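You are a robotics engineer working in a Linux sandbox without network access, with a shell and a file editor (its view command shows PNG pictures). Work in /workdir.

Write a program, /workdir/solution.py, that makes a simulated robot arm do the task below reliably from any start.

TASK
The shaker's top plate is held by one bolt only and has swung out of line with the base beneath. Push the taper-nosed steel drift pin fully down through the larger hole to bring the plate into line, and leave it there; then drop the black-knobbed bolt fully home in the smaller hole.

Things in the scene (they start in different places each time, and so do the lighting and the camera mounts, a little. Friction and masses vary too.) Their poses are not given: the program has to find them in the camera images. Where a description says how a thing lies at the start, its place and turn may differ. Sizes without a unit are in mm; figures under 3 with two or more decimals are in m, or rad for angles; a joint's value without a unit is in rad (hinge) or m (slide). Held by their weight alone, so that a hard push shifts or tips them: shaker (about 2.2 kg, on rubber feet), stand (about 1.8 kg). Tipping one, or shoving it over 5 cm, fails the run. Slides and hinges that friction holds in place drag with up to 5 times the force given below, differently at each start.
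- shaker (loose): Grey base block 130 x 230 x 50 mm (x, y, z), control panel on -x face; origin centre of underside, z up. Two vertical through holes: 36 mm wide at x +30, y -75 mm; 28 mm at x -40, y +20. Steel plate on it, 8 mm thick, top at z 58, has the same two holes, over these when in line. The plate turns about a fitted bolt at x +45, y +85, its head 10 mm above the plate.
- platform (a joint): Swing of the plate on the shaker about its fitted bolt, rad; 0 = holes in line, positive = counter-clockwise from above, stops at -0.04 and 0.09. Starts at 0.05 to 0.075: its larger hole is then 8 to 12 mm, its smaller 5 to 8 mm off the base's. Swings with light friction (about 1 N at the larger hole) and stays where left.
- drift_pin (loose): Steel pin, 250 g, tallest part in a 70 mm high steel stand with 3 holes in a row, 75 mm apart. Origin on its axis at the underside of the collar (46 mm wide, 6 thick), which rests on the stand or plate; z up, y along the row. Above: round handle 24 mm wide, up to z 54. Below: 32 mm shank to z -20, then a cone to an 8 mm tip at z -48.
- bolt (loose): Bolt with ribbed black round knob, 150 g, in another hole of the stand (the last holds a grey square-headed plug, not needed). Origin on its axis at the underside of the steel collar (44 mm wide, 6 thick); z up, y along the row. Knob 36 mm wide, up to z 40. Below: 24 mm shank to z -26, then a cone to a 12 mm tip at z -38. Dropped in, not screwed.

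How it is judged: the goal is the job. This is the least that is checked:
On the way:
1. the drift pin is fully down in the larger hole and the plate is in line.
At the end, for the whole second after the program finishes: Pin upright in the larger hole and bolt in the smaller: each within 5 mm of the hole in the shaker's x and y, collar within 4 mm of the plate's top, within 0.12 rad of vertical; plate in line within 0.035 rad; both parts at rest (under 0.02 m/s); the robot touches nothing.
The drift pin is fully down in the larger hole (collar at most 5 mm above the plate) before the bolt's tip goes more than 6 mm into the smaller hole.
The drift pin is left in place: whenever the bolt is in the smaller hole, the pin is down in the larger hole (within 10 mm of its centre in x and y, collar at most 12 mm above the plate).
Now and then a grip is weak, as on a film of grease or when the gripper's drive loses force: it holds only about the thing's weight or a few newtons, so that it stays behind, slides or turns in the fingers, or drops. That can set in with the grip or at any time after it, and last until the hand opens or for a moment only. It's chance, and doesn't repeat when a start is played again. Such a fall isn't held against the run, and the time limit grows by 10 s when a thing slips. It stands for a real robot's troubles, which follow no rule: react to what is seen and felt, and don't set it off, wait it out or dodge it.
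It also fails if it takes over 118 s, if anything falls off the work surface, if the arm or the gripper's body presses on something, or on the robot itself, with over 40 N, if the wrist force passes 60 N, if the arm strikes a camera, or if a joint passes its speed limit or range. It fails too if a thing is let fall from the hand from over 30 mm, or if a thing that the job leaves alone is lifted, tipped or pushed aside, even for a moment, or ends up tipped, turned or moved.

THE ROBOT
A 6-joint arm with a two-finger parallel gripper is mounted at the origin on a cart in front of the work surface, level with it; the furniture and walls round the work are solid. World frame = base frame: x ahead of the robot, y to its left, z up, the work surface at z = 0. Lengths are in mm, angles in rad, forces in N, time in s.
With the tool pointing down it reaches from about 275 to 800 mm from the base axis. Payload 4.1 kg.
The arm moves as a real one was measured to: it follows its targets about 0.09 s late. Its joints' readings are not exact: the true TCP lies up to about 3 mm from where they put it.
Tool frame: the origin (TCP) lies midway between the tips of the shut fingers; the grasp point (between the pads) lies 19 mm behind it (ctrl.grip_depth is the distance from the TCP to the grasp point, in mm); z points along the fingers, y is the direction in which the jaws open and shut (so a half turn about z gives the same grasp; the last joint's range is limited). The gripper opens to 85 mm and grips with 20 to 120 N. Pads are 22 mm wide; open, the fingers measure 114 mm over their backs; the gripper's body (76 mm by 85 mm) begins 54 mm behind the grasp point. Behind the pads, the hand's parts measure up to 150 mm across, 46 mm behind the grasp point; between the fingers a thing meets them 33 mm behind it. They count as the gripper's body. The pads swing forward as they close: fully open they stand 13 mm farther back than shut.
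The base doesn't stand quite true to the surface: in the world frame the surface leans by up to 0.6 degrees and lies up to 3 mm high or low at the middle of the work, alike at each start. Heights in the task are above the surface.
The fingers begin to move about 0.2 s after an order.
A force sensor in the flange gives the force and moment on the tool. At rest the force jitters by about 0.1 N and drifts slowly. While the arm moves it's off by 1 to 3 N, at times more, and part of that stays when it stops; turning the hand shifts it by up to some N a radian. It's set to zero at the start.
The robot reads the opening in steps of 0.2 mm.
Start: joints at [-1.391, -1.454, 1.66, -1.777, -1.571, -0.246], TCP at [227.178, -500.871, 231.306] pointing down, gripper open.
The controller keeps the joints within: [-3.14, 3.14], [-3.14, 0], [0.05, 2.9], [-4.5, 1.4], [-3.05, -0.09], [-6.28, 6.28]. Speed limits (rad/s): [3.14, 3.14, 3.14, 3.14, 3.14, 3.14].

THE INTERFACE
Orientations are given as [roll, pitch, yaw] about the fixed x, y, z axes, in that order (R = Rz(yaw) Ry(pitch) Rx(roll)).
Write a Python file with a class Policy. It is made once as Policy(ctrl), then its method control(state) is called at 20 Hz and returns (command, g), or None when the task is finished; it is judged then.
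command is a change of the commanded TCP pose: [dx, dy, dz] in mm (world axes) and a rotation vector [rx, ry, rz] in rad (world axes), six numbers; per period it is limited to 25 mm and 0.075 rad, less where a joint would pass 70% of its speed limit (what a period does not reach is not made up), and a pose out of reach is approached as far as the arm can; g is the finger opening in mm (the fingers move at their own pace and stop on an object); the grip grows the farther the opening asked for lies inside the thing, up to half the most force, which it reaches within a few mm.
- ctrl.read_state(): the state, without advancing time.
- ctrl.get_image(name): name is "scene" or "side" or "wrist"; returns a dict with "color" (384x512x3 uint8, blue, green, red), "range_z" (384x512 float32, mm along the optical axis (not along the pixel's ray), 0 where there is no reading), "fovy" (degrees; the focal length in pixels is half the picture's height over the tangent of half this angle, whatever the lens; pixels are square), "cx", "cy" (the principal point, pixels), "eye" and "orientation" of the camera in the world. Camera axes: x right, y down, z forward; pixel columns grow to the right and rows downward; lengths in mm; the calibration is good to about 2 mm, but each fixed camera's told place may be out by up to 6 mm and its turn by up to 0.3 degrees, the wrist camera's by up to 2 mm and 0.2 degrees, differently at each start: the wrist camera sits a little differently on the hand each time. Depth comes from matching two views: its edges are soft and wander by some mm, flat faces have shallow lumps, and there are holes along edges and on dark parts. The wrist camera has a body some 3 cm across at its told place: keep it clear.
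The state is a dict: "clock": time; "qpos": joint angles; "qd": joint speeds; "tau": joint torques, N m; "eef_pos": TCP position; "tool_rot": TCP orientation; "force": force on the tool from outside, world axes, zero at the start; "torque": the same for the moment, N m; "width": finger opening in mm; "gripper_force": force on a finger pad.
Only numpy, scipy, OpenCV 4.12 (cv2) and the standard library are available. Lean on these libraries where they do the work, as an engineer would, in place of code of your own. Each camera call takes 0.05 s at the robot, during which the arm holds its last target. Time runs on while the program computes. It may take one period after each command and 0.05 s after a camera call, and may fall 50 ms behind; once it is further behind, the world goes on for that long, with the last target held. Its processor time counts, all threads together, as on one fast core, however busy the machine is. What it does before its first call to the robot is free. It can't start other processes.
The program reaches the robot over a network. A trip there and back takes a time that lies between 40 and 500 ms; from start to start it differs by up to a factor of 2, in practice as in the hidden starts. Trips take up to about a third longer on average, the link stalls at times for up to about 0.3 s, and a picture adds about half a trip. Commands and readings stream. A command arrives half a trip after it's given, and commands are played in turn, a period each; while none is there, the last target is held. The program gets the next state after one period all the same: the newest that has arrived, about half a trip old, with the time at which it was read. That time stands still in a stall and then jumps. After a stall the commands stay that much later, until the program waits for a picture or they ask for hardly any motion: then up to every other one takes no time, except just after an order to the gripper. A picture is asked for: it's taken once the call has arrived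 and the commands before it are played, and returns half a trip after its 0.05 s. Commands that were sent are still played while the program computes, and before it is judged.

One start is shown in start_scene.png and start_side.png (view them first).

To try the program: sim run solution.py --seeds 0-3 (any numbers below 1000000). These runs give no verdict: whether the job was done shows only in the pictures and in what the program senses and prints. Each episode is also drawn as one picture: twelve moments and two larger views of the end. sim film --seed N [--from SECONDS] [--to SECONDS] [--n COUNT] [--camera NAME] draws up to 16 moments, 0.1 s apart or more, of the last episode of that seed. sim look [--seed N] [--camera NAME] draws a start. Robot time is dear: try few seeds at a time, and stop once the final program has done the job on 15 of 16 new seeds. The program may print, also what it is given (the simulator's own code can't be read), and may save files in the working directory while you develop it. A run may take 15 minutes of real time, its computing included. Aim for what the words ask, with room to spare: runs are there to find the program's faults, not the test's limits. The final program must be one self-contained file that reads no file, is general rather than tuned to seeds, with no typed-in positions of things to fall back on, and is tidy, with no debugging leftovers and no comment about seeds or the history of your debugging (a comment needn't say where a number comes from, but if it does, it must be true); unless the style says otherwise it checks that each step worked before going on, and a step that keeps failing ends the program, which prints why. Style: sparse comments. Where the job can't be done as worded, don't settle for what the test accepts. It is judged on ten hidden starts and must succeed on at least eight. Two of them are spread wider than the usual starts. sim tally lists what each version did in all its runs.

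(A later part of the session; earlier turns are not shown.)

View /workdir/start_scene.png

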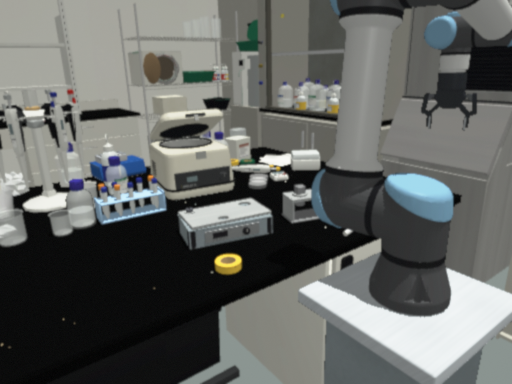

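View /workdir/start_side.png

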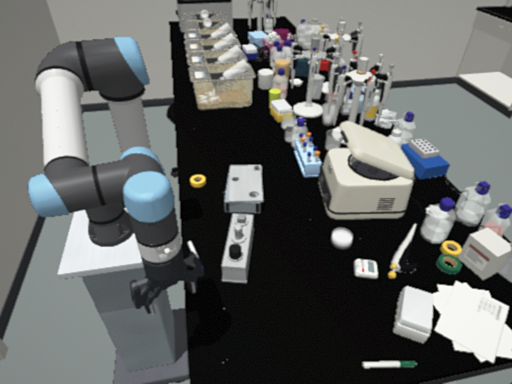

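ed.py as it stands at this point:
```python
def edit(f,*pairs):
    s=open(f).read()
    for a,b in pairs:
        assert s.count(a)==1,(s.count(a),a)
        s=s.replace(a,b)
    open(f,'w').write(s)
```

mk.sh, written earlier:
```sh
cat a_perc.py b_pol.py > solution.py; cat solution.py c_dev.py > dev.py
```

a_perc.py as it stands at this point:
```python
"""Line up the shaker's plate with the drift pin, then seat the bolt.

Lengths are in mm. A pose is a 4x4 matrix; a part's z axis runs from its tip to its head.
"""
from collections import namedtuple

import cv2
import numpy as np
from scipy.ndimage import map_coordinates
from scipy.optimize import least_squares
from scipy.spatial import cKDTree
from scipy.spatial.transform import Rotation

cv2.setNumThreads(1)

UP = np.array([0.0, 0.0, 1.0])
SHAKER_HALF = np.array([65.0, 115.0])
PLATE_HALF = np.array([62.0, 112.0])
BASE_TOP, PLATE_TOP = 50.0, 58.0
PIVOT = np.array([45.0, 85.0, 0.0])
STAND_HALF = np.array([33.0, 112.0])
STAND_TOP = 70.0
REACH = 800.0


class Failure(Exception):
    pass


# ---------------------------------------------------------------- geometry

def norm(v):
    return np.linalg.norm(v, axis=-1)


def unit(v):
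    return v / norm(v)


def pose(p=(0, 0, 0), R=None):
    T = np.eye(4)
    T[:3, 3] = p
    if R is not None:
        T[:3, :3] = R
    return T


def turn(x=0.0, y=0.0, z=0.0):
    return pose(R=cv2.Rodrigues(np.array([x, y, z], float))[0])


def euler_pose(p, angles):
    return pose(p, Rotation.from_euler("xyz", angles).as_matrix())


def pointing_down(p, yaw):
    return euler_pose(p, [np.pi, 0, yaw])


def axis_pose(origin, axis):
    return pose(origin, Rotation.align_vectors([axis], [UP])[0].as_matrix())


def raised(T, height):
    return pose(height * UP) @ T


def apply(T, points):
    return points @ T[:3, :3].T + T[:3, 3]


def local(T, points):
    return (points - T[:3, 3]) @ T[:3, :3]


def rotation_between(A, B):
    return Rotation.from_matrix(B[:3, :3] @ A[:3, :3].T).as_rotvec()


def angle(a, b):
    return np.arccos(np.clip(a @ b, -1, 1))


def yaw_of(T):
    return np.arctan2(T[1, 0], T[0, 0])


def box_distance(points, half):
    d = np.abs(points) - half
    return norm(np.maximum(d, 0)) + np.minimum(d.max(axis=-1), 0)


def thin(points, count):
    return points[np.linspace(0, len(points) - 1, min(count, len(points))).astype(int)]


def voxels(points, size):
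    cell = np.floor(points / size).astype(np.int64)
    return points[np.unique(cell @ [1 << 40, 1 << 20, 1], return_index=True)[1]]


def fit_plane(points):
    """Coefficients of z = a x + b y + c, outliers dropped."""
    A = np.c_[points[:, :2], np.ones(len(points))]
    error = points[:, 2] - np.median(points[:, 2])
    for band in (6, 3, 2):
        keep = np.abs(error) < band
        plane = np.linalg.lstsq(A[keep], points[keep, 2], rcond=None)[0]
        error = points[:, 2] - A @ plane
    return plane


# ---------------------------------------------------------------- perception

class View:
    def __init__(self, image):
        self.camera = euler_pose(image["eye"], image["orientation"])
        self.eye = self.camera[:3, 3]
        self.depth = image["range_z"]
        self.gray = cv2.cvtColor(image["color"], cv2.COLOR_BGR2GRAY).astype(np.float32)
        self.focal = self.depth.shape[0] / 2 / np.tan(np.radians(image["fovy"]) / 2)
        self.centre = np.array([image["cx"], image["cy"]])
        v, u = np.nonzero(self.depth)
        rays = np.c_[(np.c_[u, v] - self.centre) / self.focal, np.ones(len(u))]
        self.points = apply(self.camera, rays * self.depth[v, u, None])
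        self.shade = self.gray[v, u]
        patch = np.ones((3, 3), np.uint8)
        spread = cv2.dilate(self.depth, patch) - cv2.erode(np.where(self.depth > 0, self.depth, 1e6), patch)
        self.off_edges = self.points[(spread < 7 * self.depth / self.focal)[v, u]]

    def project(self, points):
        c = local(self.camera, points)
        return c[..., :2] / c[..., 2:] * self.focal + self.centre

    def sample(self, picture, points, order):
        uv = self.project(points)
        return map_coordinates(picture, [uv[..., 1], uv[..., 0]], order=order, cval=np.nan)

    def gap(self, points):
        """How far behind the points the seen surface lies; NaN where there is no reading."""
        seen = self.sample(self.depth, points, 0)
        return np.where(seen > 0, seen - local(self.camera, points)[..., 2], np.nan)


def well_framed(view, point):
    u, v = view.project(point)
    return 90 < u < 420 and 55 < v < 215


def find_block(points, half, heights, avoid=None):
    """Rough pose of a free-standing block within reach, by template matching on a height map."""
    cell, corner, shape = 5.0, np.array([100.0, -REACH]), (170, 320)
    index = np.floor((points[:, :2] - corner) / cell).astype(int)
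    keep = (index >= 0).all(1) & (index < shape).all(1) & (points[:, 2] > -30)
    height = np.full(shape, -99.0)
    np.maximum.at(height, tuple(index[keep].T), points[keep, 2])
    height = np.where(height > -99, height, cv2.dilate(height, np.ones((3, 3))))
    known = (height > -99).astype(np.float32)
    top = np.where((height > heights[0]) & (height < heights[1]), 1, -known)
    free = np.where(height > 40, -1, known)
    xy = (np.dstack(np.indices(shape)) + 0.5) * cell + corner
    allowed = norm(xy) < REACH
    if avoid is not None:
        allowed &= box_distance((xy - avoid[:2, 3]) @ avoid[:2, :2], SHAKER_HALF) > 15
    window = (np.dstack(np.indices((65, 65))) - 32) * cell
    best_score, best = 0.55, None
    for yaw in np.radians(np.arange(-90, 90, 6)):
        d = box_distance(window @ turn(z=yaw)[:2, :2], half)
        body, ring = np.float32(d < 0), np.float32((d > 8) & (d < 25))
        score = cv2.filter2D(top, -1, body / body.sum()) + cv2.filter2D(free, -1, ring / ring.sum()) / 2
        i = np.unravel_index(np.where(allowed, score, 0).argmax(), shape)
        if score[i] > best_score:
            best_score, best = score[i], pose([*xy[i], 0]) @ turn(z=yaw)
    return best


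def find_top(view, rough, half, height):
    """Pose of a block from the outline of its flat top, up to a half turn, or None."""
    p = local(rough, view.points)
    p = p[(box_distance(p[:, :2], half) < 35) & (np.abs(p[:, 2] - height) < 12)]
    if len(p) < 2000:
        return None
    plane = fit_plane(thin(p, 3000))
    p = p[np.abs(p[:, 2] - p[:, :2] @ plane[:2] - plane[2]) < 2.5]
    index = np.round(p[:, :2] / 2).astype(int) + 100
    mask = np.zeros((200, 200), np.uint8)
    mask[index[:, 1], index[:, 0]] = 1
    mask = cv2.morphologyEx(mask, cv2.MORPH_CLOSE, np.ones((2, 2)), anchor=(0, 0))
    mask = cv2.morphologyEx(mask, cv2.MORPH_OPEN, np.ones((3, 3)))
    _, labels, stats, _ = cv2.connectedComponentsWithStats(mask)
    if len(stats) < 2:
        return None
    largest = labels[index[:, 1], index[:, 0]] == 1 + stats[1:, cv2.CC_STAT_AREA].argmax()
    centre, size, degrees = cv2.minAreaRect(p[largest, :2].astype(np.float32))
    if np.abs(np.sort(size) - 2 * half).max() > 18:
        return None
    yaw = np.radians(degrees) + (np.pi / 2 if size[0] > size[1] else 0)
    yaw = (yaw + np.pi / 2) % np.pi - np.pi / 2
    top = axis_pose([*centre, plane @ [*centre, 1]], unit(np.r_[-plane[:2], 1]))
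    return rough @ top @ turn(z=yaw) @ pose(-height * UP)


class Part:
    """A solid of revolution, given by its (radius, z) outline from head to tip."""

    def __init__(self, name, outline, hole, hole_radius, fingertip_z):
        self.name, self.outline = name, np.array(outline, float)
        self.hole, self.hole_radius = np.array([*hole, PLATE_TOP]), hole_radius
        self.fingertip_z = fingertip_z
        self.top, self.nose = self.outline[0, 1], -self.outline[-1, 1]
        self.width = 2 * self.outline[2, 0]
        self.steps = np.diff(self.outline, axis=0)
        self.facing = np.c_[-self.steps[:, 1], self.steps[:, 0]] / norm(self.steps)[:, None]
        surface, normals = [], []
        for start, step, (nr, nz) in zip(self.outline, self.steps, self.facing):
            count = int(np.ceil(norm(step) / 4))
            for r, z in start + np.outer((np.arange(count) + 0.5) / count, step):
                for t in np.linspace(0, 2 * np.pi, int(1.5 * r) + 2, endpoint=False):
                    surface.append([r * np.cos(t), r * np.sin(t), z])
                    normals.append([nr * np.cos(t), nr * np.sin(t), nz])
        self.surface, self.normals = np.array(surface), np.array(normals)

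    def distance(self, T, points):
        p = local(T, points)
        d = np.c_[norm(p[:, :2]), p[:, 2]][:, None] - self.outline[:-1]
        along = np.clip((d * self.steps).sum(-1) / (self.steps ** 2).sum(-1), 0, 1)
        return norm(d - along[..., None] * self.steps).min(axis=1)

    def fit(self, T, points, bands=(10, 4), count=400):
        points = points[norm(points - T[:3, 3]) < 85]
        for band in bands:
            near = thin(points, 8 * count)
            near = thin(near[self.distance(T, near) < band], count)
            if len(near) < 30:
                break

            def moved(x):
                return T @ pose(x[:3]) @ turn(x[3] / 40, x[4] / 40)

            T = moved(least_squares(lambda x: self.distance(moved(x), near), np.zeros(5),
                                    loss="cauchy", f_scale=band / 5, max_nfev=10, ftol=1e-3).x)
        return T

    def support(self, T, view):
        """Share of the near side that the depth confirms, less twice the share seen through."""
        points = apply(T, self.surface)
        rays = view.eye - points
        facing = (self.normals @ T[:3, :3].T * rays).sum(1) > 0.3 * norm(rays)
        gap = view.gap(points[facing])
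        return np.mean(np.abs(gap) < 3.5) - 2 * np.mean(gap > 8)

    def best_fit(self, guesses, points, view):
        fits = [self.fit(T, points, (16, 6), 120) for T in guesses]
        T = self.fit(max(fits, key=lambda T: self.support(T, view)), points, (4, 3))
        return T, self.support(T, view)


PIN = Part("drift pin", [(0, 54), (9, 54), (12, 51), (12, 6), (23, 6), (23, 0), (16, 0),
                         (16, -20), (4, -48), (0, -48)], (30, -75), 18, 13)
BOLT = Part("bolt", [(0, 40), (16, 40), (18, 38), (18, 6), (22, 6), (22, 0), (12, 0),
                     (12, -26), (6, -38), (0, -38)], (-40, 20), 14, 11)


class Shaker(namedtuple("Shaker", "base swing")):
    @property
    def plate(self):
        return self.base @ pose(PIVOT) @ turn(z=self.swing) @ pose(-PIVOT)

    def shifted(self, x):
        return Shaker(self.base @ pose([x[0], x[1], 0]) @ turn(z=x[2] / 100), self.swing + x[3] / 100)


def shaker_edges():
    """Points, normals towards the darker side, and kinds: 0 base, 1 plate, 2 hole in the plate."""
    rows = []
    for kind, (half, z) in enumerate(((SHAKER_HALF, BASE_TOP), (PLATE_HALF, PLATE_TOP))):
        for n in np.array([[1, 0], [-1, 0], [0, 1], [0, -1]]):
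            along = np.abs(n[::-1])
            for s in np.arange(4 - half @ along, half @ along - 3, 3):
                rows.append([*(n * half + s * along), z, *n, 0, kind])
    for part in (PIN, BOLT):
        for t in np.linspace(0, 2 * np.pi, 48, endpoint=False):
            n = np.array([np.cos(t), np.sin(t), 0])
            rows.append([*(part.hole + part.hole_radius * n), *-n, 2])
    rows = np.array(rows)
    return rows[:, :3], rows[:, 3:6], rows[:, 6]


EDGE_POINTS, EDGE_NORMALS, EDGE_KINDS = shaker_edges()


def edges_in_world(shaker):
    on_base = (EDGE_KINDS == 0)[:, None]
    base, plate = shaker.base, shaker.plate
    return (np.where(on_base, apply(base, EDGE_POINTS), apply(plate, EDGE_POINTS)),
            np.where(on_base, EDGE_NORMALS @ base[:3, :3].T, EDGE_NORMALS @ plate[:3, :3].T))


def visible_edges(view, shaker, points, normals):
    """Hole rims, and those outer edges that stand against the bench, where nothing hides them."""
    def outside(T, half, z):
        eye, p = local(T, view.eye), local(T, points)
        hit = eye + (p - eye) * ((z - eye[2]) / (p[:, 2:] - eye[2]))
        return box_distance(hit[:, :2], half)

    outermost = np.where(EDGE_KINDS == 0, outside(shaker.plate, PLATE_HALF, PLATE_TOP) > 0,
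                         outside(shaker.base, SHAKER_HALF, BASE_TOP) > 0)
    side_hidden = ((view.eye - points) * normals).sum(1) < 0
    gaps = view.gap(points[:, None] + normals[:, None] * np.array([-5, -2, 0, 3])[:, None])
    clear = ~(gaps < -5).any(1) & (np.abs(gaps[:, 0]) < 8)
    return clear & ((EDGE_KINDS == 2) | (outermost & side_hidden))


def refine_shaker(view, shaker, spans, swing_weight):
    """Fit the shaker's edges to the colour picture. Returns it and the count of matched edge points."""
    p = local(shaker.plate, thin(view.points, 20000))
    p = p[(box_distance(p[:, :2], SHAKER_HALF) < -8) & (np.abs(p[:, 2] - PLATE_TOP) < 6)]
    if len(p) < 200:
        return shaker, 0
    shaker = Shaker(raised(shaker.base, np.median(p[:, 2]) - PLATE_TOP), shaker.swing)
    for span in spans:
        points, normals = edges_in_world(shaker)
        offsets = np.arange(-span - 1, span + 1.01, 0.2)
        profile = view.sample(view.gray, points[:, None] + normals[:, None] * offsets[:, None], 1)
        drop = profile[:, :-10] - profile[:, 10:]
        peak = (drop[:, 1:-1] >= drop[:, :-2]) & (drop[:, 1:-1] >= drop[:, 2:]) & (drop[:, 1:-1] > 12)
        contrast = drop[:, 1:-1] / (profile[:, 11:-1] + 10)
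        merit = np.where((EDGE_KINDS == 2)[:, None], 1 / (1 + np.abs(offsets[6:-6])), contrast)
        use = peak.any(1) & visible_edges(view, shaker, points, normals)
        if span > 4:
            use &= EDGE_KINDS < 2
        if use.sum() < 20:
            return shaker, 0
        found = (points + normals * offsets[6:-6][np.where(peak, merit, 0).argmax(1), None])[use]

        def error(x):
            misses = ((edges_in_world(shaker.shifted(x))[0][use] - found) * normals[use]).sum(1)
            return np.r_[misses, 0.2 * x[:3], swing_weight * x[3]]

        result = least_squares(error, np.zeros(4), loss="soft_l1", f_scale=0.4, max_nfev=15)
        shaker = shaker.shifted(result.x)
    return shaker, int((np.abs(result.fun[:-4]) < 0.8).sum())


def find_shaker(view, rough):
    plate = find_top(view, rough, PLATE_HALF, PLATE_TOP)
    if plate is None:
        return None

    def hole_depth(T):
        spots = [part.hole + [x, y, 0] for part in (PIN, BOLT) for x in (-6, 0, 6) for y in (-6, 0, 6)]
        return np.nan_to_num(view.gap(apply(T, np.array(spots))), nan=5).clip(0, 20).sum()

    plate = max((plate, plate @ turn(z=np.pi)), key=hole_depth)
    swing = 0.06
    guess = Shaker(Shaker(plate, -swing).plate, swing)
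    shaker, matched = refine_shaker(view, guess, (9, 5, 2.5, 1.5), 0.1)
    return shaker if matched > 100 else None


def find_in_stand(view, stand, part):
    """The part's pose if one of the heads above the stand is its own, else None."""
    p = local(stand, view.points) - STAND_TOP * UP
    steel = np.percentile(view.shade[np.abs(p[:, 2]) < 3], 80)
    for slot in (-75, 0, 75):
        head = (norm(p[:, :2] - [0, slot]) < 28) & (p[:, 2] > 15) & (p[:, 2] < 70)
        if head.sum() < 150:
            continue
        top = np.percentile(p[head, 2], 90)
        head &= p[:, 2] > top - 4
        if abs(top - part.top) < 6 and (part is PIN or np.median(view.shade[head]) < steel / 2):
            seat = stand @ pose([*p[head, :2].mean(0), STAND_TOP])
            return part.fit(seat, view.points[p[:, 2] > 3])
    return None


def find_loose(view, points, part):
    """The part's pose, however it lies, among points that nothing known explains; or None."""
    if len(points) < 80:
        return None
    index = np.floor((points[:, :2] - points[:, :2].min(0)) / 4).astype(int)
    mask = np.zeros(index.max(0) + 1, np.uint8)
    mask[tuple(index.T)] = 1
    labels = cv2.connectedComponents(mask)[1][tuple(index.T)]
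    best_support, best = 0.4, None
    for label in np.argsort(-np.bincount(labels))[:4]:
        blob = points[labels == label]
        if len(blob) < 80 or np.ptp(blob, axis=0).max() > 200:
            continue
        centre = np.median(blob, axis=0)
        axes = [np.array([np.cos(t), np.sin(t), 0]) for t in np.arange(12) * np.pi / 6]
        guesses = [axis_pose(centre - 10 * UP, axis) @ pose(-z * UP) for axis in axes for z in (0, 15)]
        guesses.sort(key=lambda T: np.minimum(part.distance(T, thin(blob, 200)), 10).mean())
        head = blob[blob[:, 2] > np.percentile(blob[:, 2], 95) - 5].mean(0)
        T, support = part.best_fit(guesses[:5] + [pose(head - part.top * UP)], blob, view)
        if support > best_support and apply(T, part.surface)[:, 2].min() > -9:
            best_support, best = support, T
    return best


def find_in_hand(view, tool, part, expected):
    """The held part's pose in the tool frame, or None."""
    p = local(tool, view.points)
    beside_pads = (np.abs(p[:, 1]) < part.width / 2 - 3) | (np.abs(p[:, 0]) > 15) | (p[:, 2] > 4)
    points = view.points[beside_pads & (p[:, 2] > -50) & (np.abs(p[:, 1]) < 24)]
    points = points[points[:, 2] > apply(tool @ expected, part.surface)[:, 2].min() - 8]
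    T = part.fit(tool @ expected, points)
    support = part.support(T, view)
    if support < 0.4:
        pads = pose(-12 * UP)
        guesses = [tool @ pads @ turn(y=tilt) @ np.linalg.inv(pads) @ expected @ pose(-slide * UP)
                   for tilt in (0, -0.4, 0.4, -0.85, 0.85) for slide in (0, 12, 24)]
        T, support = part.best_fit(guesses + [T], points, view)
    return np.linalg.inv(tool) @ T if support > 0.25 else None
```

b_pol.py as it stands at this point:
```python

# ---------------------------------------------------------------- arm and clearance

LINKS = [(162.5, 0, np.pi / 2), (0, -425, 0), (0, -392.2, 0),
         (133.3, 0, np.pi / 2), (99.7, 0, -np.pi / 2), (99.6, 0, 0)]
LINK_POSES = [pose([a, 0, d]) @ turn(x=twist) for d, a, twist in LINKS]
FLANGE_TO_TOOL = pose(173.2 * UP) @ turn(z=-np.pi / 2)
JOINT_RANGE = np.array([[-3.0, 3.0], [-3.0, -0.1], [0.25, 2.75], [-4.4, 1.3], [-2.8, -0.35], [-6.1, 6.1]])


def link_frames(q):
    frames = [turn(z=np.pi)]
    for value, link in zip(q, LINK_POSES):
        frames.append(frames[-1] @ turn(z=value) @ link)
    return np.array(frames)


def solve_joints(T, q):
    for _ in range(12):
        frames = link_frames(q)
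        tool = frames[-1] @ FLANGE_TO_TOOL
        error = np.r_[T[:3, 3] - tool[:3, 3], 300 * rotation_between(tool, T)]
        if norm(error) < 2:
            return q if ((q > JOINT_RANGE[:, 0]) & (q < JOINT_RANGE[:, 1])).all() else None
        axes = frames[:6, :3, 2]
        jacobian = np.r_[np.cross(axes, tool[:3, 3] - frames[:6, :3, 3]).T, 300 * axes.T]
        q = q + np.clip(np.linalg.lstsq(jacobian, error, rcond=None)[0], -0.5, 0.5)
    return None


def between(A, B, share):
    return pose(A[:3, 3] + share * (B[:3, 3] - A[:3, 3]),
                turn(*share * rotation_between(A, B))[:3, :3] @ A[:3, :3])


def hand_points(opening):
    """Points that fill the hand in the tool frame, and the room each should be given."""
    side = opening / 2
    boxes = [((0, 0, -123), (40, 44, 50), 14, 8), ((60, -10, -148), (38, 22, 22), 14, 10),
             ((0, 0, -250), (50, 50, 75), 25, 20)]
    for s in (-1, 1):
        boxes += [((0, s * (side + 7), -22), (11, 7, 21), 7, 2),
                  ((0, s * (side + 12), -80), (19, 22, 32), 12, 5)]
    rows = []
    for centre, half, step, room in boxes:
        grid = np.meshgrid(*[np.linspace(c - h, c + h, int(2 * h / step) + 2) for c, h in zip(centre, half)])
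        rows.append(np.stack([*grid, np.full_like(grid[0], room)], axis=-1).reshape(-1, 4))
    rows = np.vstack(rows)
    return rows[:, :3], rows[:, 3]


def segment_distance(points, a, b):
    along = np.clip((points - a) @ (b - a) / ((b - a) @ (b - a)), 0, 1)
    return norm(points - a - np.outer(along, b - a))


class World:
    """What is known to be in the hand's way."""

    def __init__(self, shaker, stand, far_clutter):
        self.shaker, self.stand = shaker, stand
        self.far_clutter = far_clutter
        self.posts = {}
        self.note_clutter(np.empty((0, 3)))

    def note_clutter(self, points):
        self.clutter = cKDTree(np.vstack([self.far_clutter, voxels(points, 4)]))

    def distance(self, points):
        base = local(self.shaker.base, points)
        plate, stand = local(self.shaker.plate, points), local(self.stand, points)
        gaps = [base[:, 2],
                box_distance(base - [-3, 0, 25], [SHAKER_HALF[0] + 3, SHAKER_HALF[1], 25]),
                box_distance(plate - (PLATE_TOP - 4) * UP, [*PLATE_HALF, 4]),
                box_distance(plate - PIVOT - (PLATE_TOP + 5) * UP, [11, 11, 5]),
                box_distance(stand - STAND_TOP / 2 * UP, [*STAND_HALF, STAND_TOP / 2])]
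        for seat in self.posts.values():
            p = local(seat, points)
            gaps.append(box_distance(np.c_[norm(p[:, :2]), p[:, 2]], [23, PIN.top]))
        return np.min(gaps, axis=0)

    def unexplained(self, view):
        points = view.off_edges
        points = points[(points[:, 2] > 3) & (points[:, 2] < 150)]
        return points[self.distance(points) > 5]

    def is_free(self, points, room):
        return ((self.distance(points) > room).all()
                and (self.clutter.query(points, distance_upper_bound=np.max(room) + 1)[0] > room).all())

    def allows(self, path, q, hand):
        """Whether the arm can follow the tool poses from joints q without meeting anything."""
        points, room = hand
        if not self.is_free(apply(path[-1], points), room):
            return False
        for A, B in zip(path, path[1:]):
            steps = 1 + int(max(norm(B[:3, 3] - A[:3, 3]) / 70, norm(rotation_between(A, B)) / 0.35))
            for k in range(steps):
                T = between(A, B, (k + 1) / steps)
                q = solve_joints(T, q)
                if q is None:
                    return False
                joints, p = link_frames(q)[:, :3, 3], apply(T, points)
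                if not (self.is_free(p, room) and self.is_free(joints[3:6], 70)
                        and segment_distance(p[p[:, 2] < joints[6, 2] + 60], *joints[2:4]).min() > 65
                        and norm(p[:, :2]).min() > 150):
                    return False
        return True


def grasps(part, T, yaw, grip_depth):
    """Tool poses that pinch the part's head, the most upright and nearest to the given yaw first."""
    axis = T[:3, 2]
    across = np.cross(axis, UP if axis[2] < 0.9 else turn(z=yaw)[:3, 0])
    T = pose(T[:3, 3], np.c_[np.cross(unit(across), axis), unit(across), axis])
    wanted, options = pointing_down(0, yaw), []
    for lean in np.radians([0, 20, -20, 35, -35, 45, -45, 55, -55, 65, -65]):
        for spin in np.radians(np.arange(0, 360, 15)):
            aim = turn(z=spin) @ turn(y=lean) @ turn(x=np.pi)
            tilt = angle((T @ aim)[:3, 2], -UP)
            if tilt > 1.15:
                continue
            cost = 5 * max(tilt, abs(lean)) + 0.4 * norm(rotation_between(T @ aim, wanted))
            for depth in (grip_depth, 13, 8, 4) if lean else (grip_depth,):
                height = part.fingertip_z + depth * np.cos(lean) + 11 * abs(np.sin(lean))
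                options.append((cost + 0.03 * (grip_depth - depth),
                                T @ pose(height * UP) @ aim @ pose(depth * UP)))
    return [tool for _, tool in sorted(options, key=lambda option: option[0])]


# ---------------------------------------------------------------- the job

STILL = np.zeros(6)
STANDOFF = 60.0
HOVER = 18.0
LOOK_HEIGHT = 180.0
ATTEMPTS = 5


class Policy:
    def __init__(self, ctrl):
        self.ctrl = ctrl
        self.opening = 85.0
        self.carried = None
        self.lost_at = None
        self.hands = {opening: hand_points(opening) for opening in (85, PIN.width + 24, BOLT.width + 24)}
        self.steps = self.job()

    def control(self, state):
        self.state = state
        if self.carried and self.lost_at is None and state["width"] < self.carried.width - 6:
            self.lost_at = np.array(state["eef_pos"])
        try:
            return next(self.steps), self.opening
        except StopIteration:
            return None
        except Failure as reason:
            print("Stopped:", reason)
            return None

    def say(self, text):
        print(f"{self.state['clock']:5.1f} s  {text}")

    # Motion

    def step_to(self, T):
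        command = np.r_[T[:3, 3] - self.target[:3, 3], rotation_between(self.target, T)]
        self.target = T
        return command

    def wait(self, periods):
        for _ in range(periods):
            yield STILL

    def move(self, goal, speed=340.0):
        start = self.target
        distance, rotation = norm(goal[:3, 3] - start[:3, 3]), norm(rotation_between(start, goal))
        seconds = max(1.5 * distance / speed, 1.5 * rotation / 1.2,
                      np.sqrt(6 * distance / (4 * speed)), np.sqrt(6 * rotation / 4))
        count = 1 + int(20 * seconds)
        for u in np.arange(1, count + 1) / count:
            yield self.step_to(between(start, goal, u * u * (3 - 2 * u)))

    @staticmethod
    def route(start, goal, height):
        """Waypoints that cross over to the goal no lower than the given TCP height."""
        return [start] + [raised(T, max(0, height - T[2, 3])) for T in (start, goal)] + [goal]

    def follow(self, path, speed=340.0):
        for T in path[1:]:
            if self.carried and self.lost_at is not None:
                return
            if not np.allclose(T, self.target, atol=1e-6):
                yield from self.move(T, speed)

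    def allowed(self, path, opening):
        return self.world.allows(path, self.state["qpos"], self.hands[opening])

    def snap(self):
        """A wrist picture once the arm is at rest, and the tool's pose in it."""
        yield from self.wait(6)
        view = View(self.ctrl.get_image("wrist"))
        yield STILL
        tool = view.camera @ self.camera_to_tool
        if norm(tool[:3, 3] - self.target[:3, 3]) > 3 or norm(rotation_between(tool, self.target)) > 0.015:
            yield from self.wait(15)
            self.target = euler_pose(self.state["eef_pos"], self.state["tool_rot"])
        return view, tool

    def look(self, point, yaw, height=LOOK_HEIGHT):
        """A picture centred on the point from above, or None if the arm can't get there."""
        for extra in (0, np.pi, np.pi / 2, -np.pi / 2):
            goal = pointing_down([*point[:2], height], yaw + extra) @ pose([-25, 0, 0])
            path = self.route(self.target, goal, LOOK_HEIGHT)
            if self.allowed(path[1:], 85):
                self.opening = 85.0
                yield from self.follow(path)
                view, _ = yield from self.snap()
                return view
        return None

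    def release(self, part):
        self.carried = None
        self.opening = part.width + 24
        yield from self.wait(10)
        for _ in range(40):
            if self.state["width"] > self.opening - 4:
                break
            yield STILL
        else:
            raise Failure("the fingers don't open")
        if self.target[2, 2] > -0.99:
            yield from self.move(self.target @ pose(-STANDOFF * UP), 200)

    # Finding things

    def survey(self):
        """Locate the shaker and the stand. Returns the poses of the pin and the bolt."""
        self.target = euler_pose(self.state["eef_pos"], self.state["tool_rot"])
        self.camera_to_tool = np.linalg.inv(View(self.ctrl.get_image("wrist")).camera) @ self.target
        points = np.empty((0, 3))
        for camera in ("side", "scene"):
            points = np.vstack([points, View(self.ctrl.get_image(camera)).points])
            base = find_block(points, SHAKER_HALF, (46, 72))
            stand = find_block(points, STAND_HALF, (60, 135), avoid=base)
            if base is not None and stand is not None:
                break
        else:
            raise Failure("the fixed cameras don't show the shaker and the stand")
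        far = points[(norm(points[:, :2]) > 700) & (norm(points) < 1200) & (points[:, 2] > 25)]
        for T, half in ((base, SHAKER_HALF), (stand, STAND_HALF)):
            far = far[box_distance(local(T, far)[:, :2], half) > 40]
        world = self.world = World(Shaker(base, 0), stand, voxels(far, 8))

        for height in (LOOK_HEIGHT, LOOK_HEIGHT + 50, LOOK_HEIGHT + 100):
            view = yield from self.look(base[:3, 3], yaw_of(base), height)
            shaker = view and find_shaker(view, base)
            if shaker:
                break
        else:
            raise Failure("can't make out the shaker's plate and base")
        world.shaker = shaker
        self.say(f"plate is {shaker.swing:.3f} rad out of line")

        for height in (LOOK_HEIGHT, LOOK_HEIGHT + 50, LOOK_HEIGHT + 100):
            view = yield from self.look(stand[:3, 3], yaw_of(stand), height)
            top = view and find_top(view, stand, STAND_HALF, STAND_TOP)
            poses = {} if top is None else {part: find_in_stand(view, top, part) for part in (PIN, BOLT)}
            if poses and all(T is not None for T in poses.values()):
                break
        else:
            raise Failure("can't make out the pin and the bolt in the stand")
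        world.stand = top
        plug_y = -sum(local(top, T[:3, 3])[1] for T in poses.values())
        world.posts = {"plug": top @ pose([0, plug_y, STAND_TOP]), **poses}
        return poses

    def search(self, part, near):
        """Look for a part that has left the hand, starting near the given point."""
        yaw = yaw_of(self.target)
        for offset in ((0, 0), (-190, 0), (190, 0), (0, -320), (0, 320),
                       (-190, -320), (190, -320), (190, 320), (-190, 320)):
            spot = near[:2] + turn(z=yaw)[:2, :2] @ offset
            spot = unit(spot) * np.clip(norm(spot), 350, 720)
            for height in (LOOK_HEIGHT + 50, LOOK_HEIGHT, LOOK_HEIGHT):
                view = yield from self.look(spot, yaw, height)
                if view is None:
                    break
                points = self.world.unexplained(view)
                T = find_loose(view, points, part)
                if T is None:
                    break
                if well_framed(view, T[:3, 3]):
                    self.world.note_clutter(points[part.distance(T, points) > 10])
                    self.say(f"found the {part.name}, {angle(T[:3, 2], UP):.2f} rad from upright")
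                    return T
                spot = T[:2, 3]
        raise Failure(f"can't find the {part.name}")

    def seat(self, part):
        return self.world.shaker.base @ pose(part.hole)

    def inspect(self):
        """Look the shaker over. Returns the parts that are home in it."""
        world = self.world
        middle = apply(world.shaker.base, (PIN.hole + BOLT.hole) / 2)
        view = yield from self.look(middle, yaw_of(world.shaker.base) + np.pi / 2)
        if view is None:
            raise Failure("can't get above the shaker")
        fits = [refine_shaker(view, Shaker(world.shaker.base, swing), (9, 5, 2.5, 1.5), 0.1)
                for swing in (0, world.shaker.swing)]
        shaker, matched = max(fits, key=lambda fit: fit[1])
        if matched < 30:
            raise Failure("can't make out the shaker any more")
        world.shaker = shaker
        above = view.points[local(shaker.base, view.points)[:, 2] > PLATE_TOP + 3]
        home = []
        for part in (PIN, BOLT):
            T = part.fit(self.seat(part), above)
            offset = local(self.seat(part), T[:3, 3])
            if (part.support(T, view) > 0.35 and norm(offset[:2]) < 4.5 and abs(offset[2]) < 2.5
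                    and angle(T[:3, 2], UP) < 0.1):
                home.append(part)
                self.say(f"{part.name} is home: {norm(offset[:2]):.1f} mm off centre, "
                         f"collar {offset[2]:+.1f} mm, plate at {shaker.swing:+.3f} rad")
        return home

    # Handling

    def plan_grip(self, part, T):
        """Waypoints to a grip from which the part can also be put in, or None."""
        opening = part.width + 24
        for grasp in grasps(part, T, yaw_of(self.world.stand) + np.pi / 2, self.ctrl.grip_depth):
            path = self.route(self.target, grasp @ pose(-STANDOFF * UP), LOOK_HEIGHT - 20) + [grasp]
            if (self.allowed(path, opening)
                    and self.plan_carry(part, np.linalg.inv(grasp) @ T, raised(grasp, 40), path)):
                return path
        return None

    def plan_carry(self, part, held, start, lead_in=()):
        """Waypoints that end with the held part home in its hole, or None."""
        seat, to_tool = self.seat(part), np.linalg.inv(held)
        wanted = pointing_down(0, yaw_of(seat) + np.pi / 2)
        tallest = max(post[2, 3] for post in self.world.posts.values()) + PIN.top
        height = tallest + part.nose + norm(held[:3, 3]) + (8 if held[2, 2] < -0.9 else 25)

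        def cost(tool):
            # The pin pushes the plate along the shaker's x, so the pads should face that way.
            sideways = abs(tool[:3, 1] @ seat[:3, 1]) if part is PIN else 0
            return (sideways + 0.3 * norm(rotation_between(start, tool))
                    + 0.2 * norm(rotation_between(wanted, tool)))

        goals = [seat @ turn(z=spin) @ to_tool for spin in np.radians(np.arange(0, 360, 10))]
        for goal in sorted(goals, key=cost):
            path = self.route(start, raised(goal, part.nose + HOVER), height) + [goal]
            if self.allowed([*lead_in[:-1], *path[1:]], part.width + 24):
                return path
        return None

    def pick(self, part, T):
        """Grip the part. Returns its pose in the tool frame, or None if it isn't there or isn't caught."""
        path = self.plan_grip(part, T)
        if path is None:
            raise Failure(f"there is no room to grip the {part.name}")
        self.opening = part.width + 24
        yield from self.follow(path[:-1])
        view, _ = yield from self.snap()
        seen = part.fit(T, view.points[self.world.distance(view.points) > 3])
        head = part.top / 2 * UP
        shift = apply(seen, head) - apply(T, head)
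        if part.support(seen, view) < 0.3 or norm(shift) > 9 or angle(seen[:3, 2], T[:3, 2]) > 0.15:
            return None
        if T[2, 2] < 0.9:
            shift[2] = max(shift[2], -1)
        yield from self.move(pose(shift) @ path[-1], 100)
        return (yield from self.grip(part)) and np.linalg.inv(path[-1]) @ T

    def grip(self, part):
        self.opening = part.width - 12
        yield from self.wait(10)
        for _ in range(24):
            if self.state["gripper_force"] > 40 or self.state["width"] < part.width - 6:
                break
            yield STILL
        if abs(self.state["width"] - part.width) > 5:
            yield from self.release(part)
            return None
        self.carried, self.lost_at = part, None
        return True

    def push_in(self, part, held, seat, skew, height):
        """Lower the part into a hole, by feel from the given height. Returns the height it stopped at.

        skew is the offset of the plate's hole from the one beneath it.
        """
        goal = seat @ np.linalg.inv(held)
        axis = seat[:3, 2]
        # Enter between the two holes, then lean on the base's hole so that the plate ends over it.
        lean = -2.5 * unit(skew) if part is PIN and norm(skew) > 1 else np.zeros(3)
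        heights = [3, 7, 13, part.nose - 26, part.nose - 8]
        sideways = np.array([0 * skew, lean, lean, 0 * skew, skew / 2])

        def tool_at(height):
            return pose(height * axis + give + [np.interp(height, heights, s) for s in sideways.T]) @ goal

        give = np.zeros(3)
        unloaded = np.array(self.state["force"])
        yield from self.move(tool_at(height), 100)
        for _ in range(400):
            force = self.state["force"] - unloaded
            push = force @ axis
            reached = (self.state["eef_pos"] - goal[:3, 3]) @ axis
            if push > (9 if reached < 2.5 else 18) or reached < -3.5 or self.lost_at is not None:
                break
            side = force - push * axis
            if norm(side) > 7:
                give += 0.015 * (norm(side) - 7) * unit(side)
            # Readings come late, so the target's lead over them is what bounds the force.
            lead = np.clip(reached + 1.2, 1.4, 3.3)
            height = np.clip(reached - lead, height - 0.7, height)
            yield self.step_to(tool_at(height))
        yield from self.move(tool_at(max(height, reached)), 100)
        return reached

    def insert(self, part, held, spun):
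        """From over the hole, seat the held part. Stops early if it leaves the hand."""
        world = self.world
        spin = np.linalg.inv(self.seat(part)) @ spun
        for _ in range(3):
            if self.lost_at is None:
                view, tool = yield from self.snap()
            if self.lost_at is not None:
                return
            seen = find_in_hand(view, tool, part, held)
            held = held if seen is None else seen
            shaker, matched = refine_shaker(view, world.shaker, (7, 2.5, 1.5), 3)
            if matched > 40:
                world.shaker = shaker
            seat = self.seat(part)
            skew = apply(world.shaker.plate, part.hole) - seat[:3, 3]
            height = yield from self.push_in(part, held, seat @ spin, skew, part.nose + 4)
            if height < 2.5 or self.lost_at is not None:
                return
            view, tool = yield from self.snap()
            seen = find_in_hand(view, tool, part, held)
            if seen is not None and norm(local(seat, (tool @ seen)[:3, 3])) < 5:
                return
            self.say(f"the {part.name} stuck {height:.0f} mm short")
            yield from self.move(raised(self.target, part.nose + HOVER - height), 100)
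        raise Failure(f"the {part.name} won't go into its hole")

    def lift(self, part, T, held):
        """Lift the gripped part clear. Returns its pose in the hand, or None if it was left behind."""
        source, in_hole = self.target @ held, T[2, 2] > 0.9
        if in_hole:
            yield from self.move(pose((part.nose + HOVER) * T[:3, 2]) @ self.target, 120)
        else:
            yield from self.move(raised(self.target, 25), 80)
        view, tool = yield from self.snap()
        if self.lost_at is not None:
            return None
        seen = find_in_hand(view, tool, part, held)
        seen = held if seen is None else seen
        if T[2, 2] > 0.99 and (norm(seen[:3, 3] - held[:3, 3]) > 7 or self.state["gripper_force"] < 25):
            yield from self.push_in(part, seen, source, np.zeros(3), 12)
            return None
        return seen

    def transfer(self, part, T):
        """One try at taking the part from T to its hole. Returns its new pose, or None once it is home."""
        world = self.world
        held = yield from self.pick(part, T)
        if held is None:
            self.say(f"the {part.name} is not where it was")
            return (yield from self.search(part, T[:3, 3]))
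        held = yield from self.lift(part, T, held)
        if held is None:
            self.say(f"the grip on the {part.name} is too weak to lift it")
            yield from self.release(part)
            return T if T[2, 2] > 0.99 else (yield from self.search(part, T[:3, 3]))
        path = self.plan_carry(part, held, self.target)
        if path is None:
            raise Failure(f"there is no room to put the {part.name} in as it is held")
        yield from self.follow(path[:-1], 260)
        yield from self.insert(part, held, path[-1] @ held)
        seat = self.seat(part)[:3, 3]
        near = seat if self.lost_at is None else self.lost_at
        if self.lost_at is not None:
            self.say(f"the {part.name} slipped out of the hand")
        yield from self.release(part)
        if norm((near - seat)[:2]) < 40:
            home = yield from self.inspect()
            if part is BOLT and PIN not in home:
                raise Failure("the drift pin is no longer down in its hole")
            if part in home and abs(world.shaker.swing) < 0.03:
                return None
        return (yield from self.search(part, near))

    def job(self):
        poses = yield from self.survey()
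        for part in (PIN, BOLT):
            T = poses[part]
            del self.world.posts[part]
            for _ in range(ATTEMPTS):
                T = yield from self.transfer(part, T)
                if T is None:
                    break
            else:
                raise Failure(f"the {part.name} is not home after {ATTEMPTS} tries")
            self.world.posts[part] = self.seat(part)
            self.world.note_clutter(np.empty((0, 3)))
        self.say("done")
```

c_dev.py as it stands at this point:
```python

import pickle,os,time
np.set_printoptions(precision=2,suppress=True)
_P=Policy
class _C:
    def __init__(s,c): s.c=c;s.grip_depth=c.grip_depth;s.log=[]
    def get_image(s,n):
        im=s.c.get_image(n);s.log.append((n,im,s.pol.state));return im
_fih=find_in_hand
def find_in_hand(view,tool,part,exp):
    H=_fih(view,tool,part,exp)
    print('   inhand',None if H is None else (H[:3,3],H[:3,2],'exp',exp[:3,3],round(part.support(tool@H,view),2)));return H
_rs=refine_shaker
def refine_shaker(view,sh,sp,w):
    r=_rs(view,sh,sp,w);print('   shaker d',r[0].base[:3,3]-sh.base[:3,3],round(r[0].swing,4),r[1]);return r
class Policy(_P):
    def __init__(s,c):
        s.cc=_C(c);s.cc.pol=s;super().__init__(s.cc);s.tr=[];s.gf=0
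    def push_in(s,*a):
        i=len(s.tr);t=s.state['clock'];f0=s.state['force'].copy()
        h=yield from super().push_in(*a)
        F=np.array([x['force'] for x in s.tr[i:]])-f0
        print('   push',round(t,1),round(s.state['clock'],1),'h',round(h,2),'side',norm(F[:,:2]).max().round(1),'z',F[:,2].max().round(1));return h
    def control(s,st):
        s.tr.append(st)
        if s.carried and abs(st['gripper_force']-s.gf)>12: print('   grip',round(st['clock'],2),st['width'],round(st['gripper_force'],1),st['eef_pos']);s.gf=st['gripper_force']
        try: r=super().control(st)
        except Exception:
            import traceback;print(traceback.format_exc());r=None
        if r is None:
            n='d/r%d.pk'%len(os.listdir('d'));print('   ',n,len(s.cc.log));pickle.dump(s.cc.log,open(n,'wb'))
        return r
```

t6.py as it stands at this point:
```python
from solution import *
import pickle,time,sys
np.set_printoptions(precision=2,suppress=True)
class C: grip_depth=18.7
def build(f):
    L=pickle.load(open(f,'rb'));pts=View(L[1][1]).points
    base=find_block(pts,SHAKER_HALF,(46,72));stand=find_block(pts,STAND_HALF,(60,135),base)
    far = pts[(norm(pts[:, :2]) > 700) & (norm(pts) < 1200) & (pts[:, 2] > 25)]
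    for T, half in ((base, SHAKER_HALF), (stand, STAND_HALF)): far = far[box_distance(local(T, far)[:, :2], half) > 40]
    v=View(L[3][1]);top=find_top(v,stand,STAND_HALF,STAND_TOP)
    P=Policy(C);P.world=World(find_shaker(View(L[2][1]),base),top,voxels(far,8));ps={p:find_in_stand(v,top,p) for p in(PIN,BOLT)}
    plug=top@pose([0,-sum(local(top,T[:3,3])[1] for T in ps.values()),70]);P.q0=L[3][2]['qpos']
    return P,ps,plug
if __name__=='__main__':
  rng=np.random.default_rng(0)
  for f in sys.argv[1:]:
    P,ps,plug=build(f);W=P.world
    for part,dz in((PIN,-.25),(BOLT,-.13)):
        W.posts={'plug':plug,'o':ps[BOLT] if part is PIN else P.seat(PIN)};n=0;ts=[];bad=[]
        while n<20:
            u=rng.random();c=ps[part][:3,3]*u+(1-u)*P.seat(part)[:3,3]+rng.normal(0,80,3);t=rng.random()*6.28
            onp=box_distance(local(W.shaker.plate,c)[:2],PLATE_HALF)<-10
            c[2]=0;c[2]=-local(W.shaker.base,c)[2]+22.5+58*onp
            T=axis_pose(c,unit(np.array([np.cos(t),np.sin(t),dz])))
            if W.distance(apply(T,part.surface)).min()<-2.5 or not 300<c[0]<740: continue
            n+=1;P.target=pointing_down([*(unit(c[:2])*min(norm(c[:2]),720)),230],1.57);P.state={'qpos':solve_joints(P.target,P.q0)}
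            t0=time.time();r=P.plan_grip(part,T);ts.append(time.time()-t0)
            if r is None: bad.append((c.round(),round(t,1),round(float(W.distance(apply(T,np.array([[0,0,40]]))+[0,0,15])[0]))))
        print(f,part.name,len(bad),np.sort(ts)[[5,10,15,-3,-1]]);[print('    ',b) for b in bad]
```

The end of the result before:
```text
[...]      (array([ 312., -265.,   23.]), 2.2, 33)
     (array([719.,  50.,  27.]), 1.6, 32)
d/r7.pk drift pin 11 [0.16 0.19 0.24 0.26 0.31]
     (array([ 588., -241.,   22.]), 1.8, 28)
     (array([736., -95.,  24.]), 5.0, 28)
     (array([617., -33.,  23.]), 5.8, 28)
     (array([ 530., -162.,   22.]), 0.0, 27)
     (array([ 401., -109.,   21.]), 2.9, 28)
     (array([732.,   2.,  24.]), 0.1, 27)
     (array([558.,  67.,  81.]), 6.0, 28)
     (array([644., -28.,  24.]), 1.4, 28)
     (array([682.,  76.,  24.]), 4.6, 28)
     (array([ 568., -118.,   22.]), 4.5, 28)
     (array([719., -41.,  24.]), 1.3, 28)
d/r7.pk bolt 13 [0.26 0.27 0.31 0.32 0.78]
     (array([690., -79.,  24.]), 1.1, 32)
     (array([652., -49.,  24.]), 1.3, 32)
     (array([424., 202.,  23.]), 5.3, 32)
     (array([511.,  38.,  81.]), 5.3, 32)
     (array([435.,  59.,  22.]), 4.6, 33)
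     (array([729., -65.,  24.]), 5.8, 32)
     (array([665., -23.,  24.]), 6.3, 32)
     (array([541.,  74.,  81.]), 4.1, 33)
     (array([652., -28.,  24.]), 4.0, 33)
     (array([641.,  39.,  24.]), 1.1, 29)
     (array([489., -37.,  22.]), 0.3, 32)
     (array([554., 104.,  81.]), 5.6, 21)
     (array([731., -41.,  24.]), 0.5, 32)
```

```bash
cd /workdir; python3 - <<'E'
from ed import edit
edit('a_perc.py',
("        self.width = 2 * self.outline[2, 0]\n","        self.head_width, self.collar_width = 2 * self.outline[[2, 4], 0]\n"),
("part.width / 2 - 3","part.head_width / 2 - 3"))
s=open('b_pol.py').read()
a=s.index("def grasps(");b=s.index("# ---------------------------------------------------------------- the job")
s=s[:a]+'''def grasps(part, T, yaw, grip_depth, by_collar=False):
    """Tool poses that pinch the part's head or collar, the most upright and nearest the yaw first."""
    axis = T[:3, 2]
    across = unit(np.cross(axis, UP if abs(axis[2]) < 0.95 else turn(z=yaw)[:3, 0]))
    T = pose(T[:3, 3], np.c_[np.cross(across, axis), across, axis])
    wanted, options = pointing_down(0, yaw), []
    leans = np.radians([60, 75, 90, 105, 120, 135] if by_collar else [20, 35, 45, 55, 65])
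    for lean in np.r_[leans, -leans, [] if by_collar else 0]:
        for spin in np.radians(np.arange(0, 360, 15)):
            aim = turn(z=spin) @ turn(y=lean) @ turn(x=np.pi)
            tilt = angle((T @ aim)[:3, 2], -UP)
            if tilt > 1.15:
                continue
            cost = 5 * max(tilt, 0 if by_collar else abs(lean)) + 0.4 * norm(rotation_between(T @ aim, wanted))
            for depth in (grip_depth, 13, 8, 4)[:1 if lean == 0 else 3 if by_collar else 4]:
                height = 3 if by_collar else part.fingertip_z + depth * np.cos(lean) + 11 * abs(np.sin(lean))
                options.append((cost + 0.03 * (grip_depth - depth),
                                T @ pose(height * UP) @ aim @ pose(depth * UP)))
    return [tool for _, tool in sorted(options, key=lambda option: option[0])]


def resting_poses(part, plate):
    """Ways for the part to lie on its collar and head on the plate, the easiest to regrip first."""
    (head_radius, head_z), (collar_radius, collar_z) = part.outline[[2, 4]]
    dip = np.arctan2(collar_radius - head_radius, head_z - collar_z)
    z = PLATE_TOP + collar_radius * np.cos(dip) + collar_z * np.sin(dip)
    options = []
    for x, y, heading in product(range(-30, 31, 20), range(-70, 71, 20), np.radians(range(0, 360, 30))):
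        way = turn(z=heading)[:3, 0]
        feet = np.array([x, y, PLATE_TOP]) + np.outer([0, head_z], way)
        room = min(-box_distance(feet[:, :2], PLATE_HALF).max(),
                   *(norm(feet - other.hole).min() - other.hole_radius for other in (PIN, BOLT)))
        if room > 20:
            T = plate @ axis_pose([x, y, z], way * np.cos(dip) - UP * np.sin(dip))
            wrist = norm(apply(T, 250 * UP)[:2])
            options.append((abs(wrist - 480) - 4 * room, T))
    return [T for _, T in sorted(options, key=lambda option: option[0])]


'''+s[b:]
a=s.index("    def plan_grip(");b=s.index("    def push_in(")
s=s[:a]+'''    def approaches(self, part, T, by_collar=False):
        """Clear paths that end in a grip on the part."""
        width = part.collar_width if by_collar else part.head_width
        for grasp in grasps(part, T, yaw_of(self.world.stand) + np.pi / 2, self.ctrl.grip_depth, by_collar):
            path = self.route(self.target, grasp @ pose(-STANDOFF * UP), LOOK_HEIGHT - 20) + [grasp]
            if self.allowed(path, width + JAW_ROOM):
                yield path

    def carry_height(self, part, held):
        tallest = max(post[2, 3] for post in self.world.posts.values()) + PIN.top
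        return tallest + part.nose + norm(held[:3, 3]) + (8 if held[2, 2] < -0.9 else 25)

    def plan_carry(self, part, held, start, lead_in=()):
        """A path that ends with the held part home in its hole, or None."""
        seat, to_tool = self.seat(part), np.linalg.inv(held)
        wanted = pointing_down(0, yaw_of(seat) + np.pi / 2)

        def cost(tool):
            # The pin pushes the plate along the shaker's x, so the pads should face that way.
            sideways = abs(tool[:3, 1] @ seat[:3, 1]) if part is PIN else 0
            return (sideways + 0.3 * norm(rotation_between(start, tool))
                    + 0.2 * norm(rotation_between(wanted, tool)))

        goals = [seat @ turn(z=spin) @ to_tool for spin in np.radians(np.arange(0, 360, 10))]
        for goal in sorted(goals, key=cost):
            path = self.route(start, raised(goal, part.nose + HOVER), self.carry_height(part, held)) + [goal]
            if self.allowed([*lead_in, *path[1:]], part.head_width + JAW_ROOM):
                return path
        return None

    def plan_grip(self, part, T):
        """A path to a grip on the head from which the part can also be put in, or None."""
        for path in islice(self.approaches(part, T), 8):
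            if self.plan_carry(part, np.linalg.inv(path[-1]) @ T, raised(path[-1], 25), path[:-1]):
                return path
        return None

    def plan_relay(self, part, T):
        """Paths to grip the collar and to lay the part where its head can be gripped."""
        rests = (rest for rest in resting_poses(part, self.world.shaker.plate)
                 if self.world.is_free(apply(raised(rest, 12), part.surface), 10))
        for fetch in islice(self.approaches(part, T, by_collar=True), 1):
            held = np.linalg.inv(fetch[-1]) @ T
            to_tool = np.linalg.inv(held)
            for rest in islice(rests, 25):
                goal = min((rest @ turn(z=spin) @ to_tool for spin in np.radians(np.arange(0, 360, 5))),
                           key=lambda tool: tool[2, 2])
                lay = self.route(fetch[-1], raised(goal, 12), self.carry_height(part, held) - 20)
                if self.allowed(fetch + lay[1:], part.collar_width + JAW_ROOM) and self.plan_grip(part, rest):
                    return fetch, lay, goal @ held
        raise Failure(f"there is no room to grip the {part.name} where it lies")

    def pick(self, part, T, path, width):
        """Follow the path and close on the part. Returns whether it was there and was caught."""
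        self.opening = width + JAW_ROOM
        yield from self.follow(path[:-1])
        view, _ = yield from self.snap()
        seen = part.fit(T, view.points[self.world.distance(view.points) > 3])
        middle = apply(path[-1], -12 * UP)
        shift = apply(seen, local(T, middle) * UP) - apply(T, local(T, middle) * UP)
        if part.support(seen, view) < 0.3 or norm(shift) > 9 or angle(seen[:3, 2], T[:3, 2]) > 0.15:
            return False
        if T[2, 2] < 0.9:
            shift[2] = max(shift[2], -1)
        yield from self.move(pose(shift) @ path[-1], 100)
        self.opening = width - 14
        yield from self.wait(10)
        for _ in range(24):
            if self.state["gripper_force"] > 40 or self.state["width"] < width - 6:
                break
            yield STILL
        self.grip_width, self.lost_at = width, None
        if abs(self.state["width"] - width) > 5:
            yield from self.release()
            return False
        return True

    def relay(self, part, T):
        """Move an awkwardly lying part onto the plate. Returns its new pose."""
        fetch, lay, rest = self.plan_relay(part, T)
        self.say(f"laying the {part.name} on the plate for a better grip")
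        if not (yield from self.pick(part, T, fetch, part.collar_width)):
            return (yield from self.search(part, T[:3, 3]))
        yield from self.follow(lay, 220)
        if self.lost_at is None:
            yield from self.push_in(part, raised(lay[-1], -12), np.zeros(3), 12)
        near = rest[:3, 3] if self.lost_at is None else self.lost_at
        yield from self.release()
        return (yield from self.search(part, near))

'''+s[b:]
s=s.replace("self.release(part)","self.release()")
open('b_pol.py','w').write(s)
edit('a_perc.py',("from collections import namedtuple\n","from collections import namedtuple\nfrom itertools import islice, product\n"))
edit('b_pol.py',
("HOVER = 18.0\n","HOVER = 18.0\nJAW_ROOM = 20.0\n"),
("        self.carried = None\n        self.lost_at = None\n","        self.grip_width = None\n        self.lost_at = None\n"),
("{opening: hand_points(opening) for opening in (85, PIN.width + 24, BOLT.width + 24)}","{}"),
("        self.hands = {}\n",""),
("self.hands[opening])","hand_points(opening))"),
("def hand_points(","@lru_cache\ndef hand_points("),
("""if self.carried and self.lost_at is None and state["width"] < self.carried.width - 6:""","""if self.grip_width and self.lost_at is None and state["width"] < self.grip_width - 6:"""),
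("if self.carried and self.lost_at is not None:","if self.grip_width and self.lost_at is not None:"),
("""    def release(self, part):
        self.carried = None
        self.opening = part.width + 24
""","""    def release(self):
        self.opening, self.grip_width = self.grip_width + JAW_ROOM, None
"""),
("def push_in(self, part, held, seat, skew, height):","def push_in(self, part, goal, skew, height):"),
("Lower the part into a hole, by feel from the given height. Returns the height it stopped at.","Lower the tool to the goal, by feel from the given height. Returns the height it stopped at."),
("""        goal = seat @ np.linalg.inv(held)
        axis = seat[:3, 2]
""","""        axis = self.world.shaker.base[:3, 2]
"""),
("self.push_in(part, held, seat @ spin, skew,","self.push_in(part, seat @ spin @ np.linalg.inv(held), skew,"),
("self.push_in(part, seen, source, np.zeros(3), 12)","self.push_in(part, source @ np.linalg.inv(seen), np.zeros(3), 12)"),
("""        held = yield from self.pick(part, T)
        if held is None:
            self.say(f"the {part.name} is not where it was")""","""        path = self.plan_grip(part, T)
        if path is None:
            return (yield from self.relay(part, T))
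        if not (yield from self.pick(part, T, path, part.head_width)):
            self.say(f"missed the {part.name}")"""),
("self.lift(part, T, held)","self.lift(part, T, np.linalg.inv(path[-1]) @ T)"),
("ATTEMPTS = 5","ATTEMPTS = 6"),
)
edit('a_perc.py',("from itertools","from functools import lru_cache\nfrom itertools"))
edit('c_dev.py',("s.carried","s.grip_width"))
edit('t6.py',("ts.append(time.time()-t0)\n","""
            if r is None:
                rel+=1
                try: r=P.plan_relay(part,T)
                except Failure: r=None
            ts.append(time.time()-t0)
"""),("n=0;ts","n=0;rel=0;ts"),("len(bad),np","rel,len(bad),np"),("round(float(W.distance(apply(T,np.array([[0,0,40]]))+[0,0,15])[0])))","round(float(min(box_distance(local(W.stand,c)[:2],STAND_HALF),abs(box_distance(local(W.shaker.base,c)[:2],SHAKER_HALF))))),len(list(islice(P.approaches(part,T,True),1))))"))
E
sh mk.sh; OMP_NUM_THREADS=1 python3 t6.py d/r4.pk d/r5.pk d/r7.pk
```

```text
d/r4.pk drift pin 13 3 [0.29 0.37 0.4  0.45 0.53]
     (array([430.,  91.,  23.]), 2.7, 33, 0)
     (array([435.,  73.,  23.]), 2.2, 48, 0)
     (array([575.,   9.,  24.]), 5.2, 35, 0)
d/r4.pk bolt 12 3 [0.2  0.46 0.6  0.74 0.82]
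     (array([538., 139.,  24.]), 4.4, 49, 0)
     (array([ 508., -126.,   22.]), 2.4, 34, 0)
     (array([490.,  47.,  23.]), 0.5, 36, 0)
d/r5.pk drift pin 9 3 [0.11 0.46 0.47 0.54 0.67]
     (array([ 623., -311.,   26.]), 4.5, 49, 0)
     (array([ 640., -372.,   26.]), 4.7, 48, 0)
     (array([ 545., -170.,   25.]), 3.3, 27, 0)
d/r5.pk bolt 6 3 [0.11 0.21 0.44 0.5  0.69]
     (array([727.,  80.,  28.]), 4.0, 63, 0)
     (array([ 500., -399.,   83.]), 1.1, 38, 0)
     (array([719.,  50.,  27.]), 1.6, 63, 0)
d/r7.pk drift pin 11 5 [0.22 0.41 0.8  0.81 1.03]
     (array([ 588., -241.,   22.]), 1.8, 28, 0)
     (array([736., -95.,  24.]), 5.0, 58, 0)
     (array([644., -28.,  24.]), 1.4, 41, 0)
     (array([ 568., -118.,   22.]), 4.5, 48, 0)
     (array([719., -41.,  24.]), 1.3, 82, 0)
d/r7.pk bolt 13 6 [0.27 0.49 0.61 0.62 0.76]
     (array([435.,  59.,  22.]), 4.6, 53, 0)
     (array([729., -65.,  24.]), 5.8, 69, 0)
     (array([541.,  74.,  81.]), 4.1, 46, 0)
     (array([652., -28.,  24.]), 4.0, 48, 0)
     (array([641.,  39.,  24.]), 1.1, 22, 0)
     (array([731., -41.,  24.]), 0.5, 89, 0)
```

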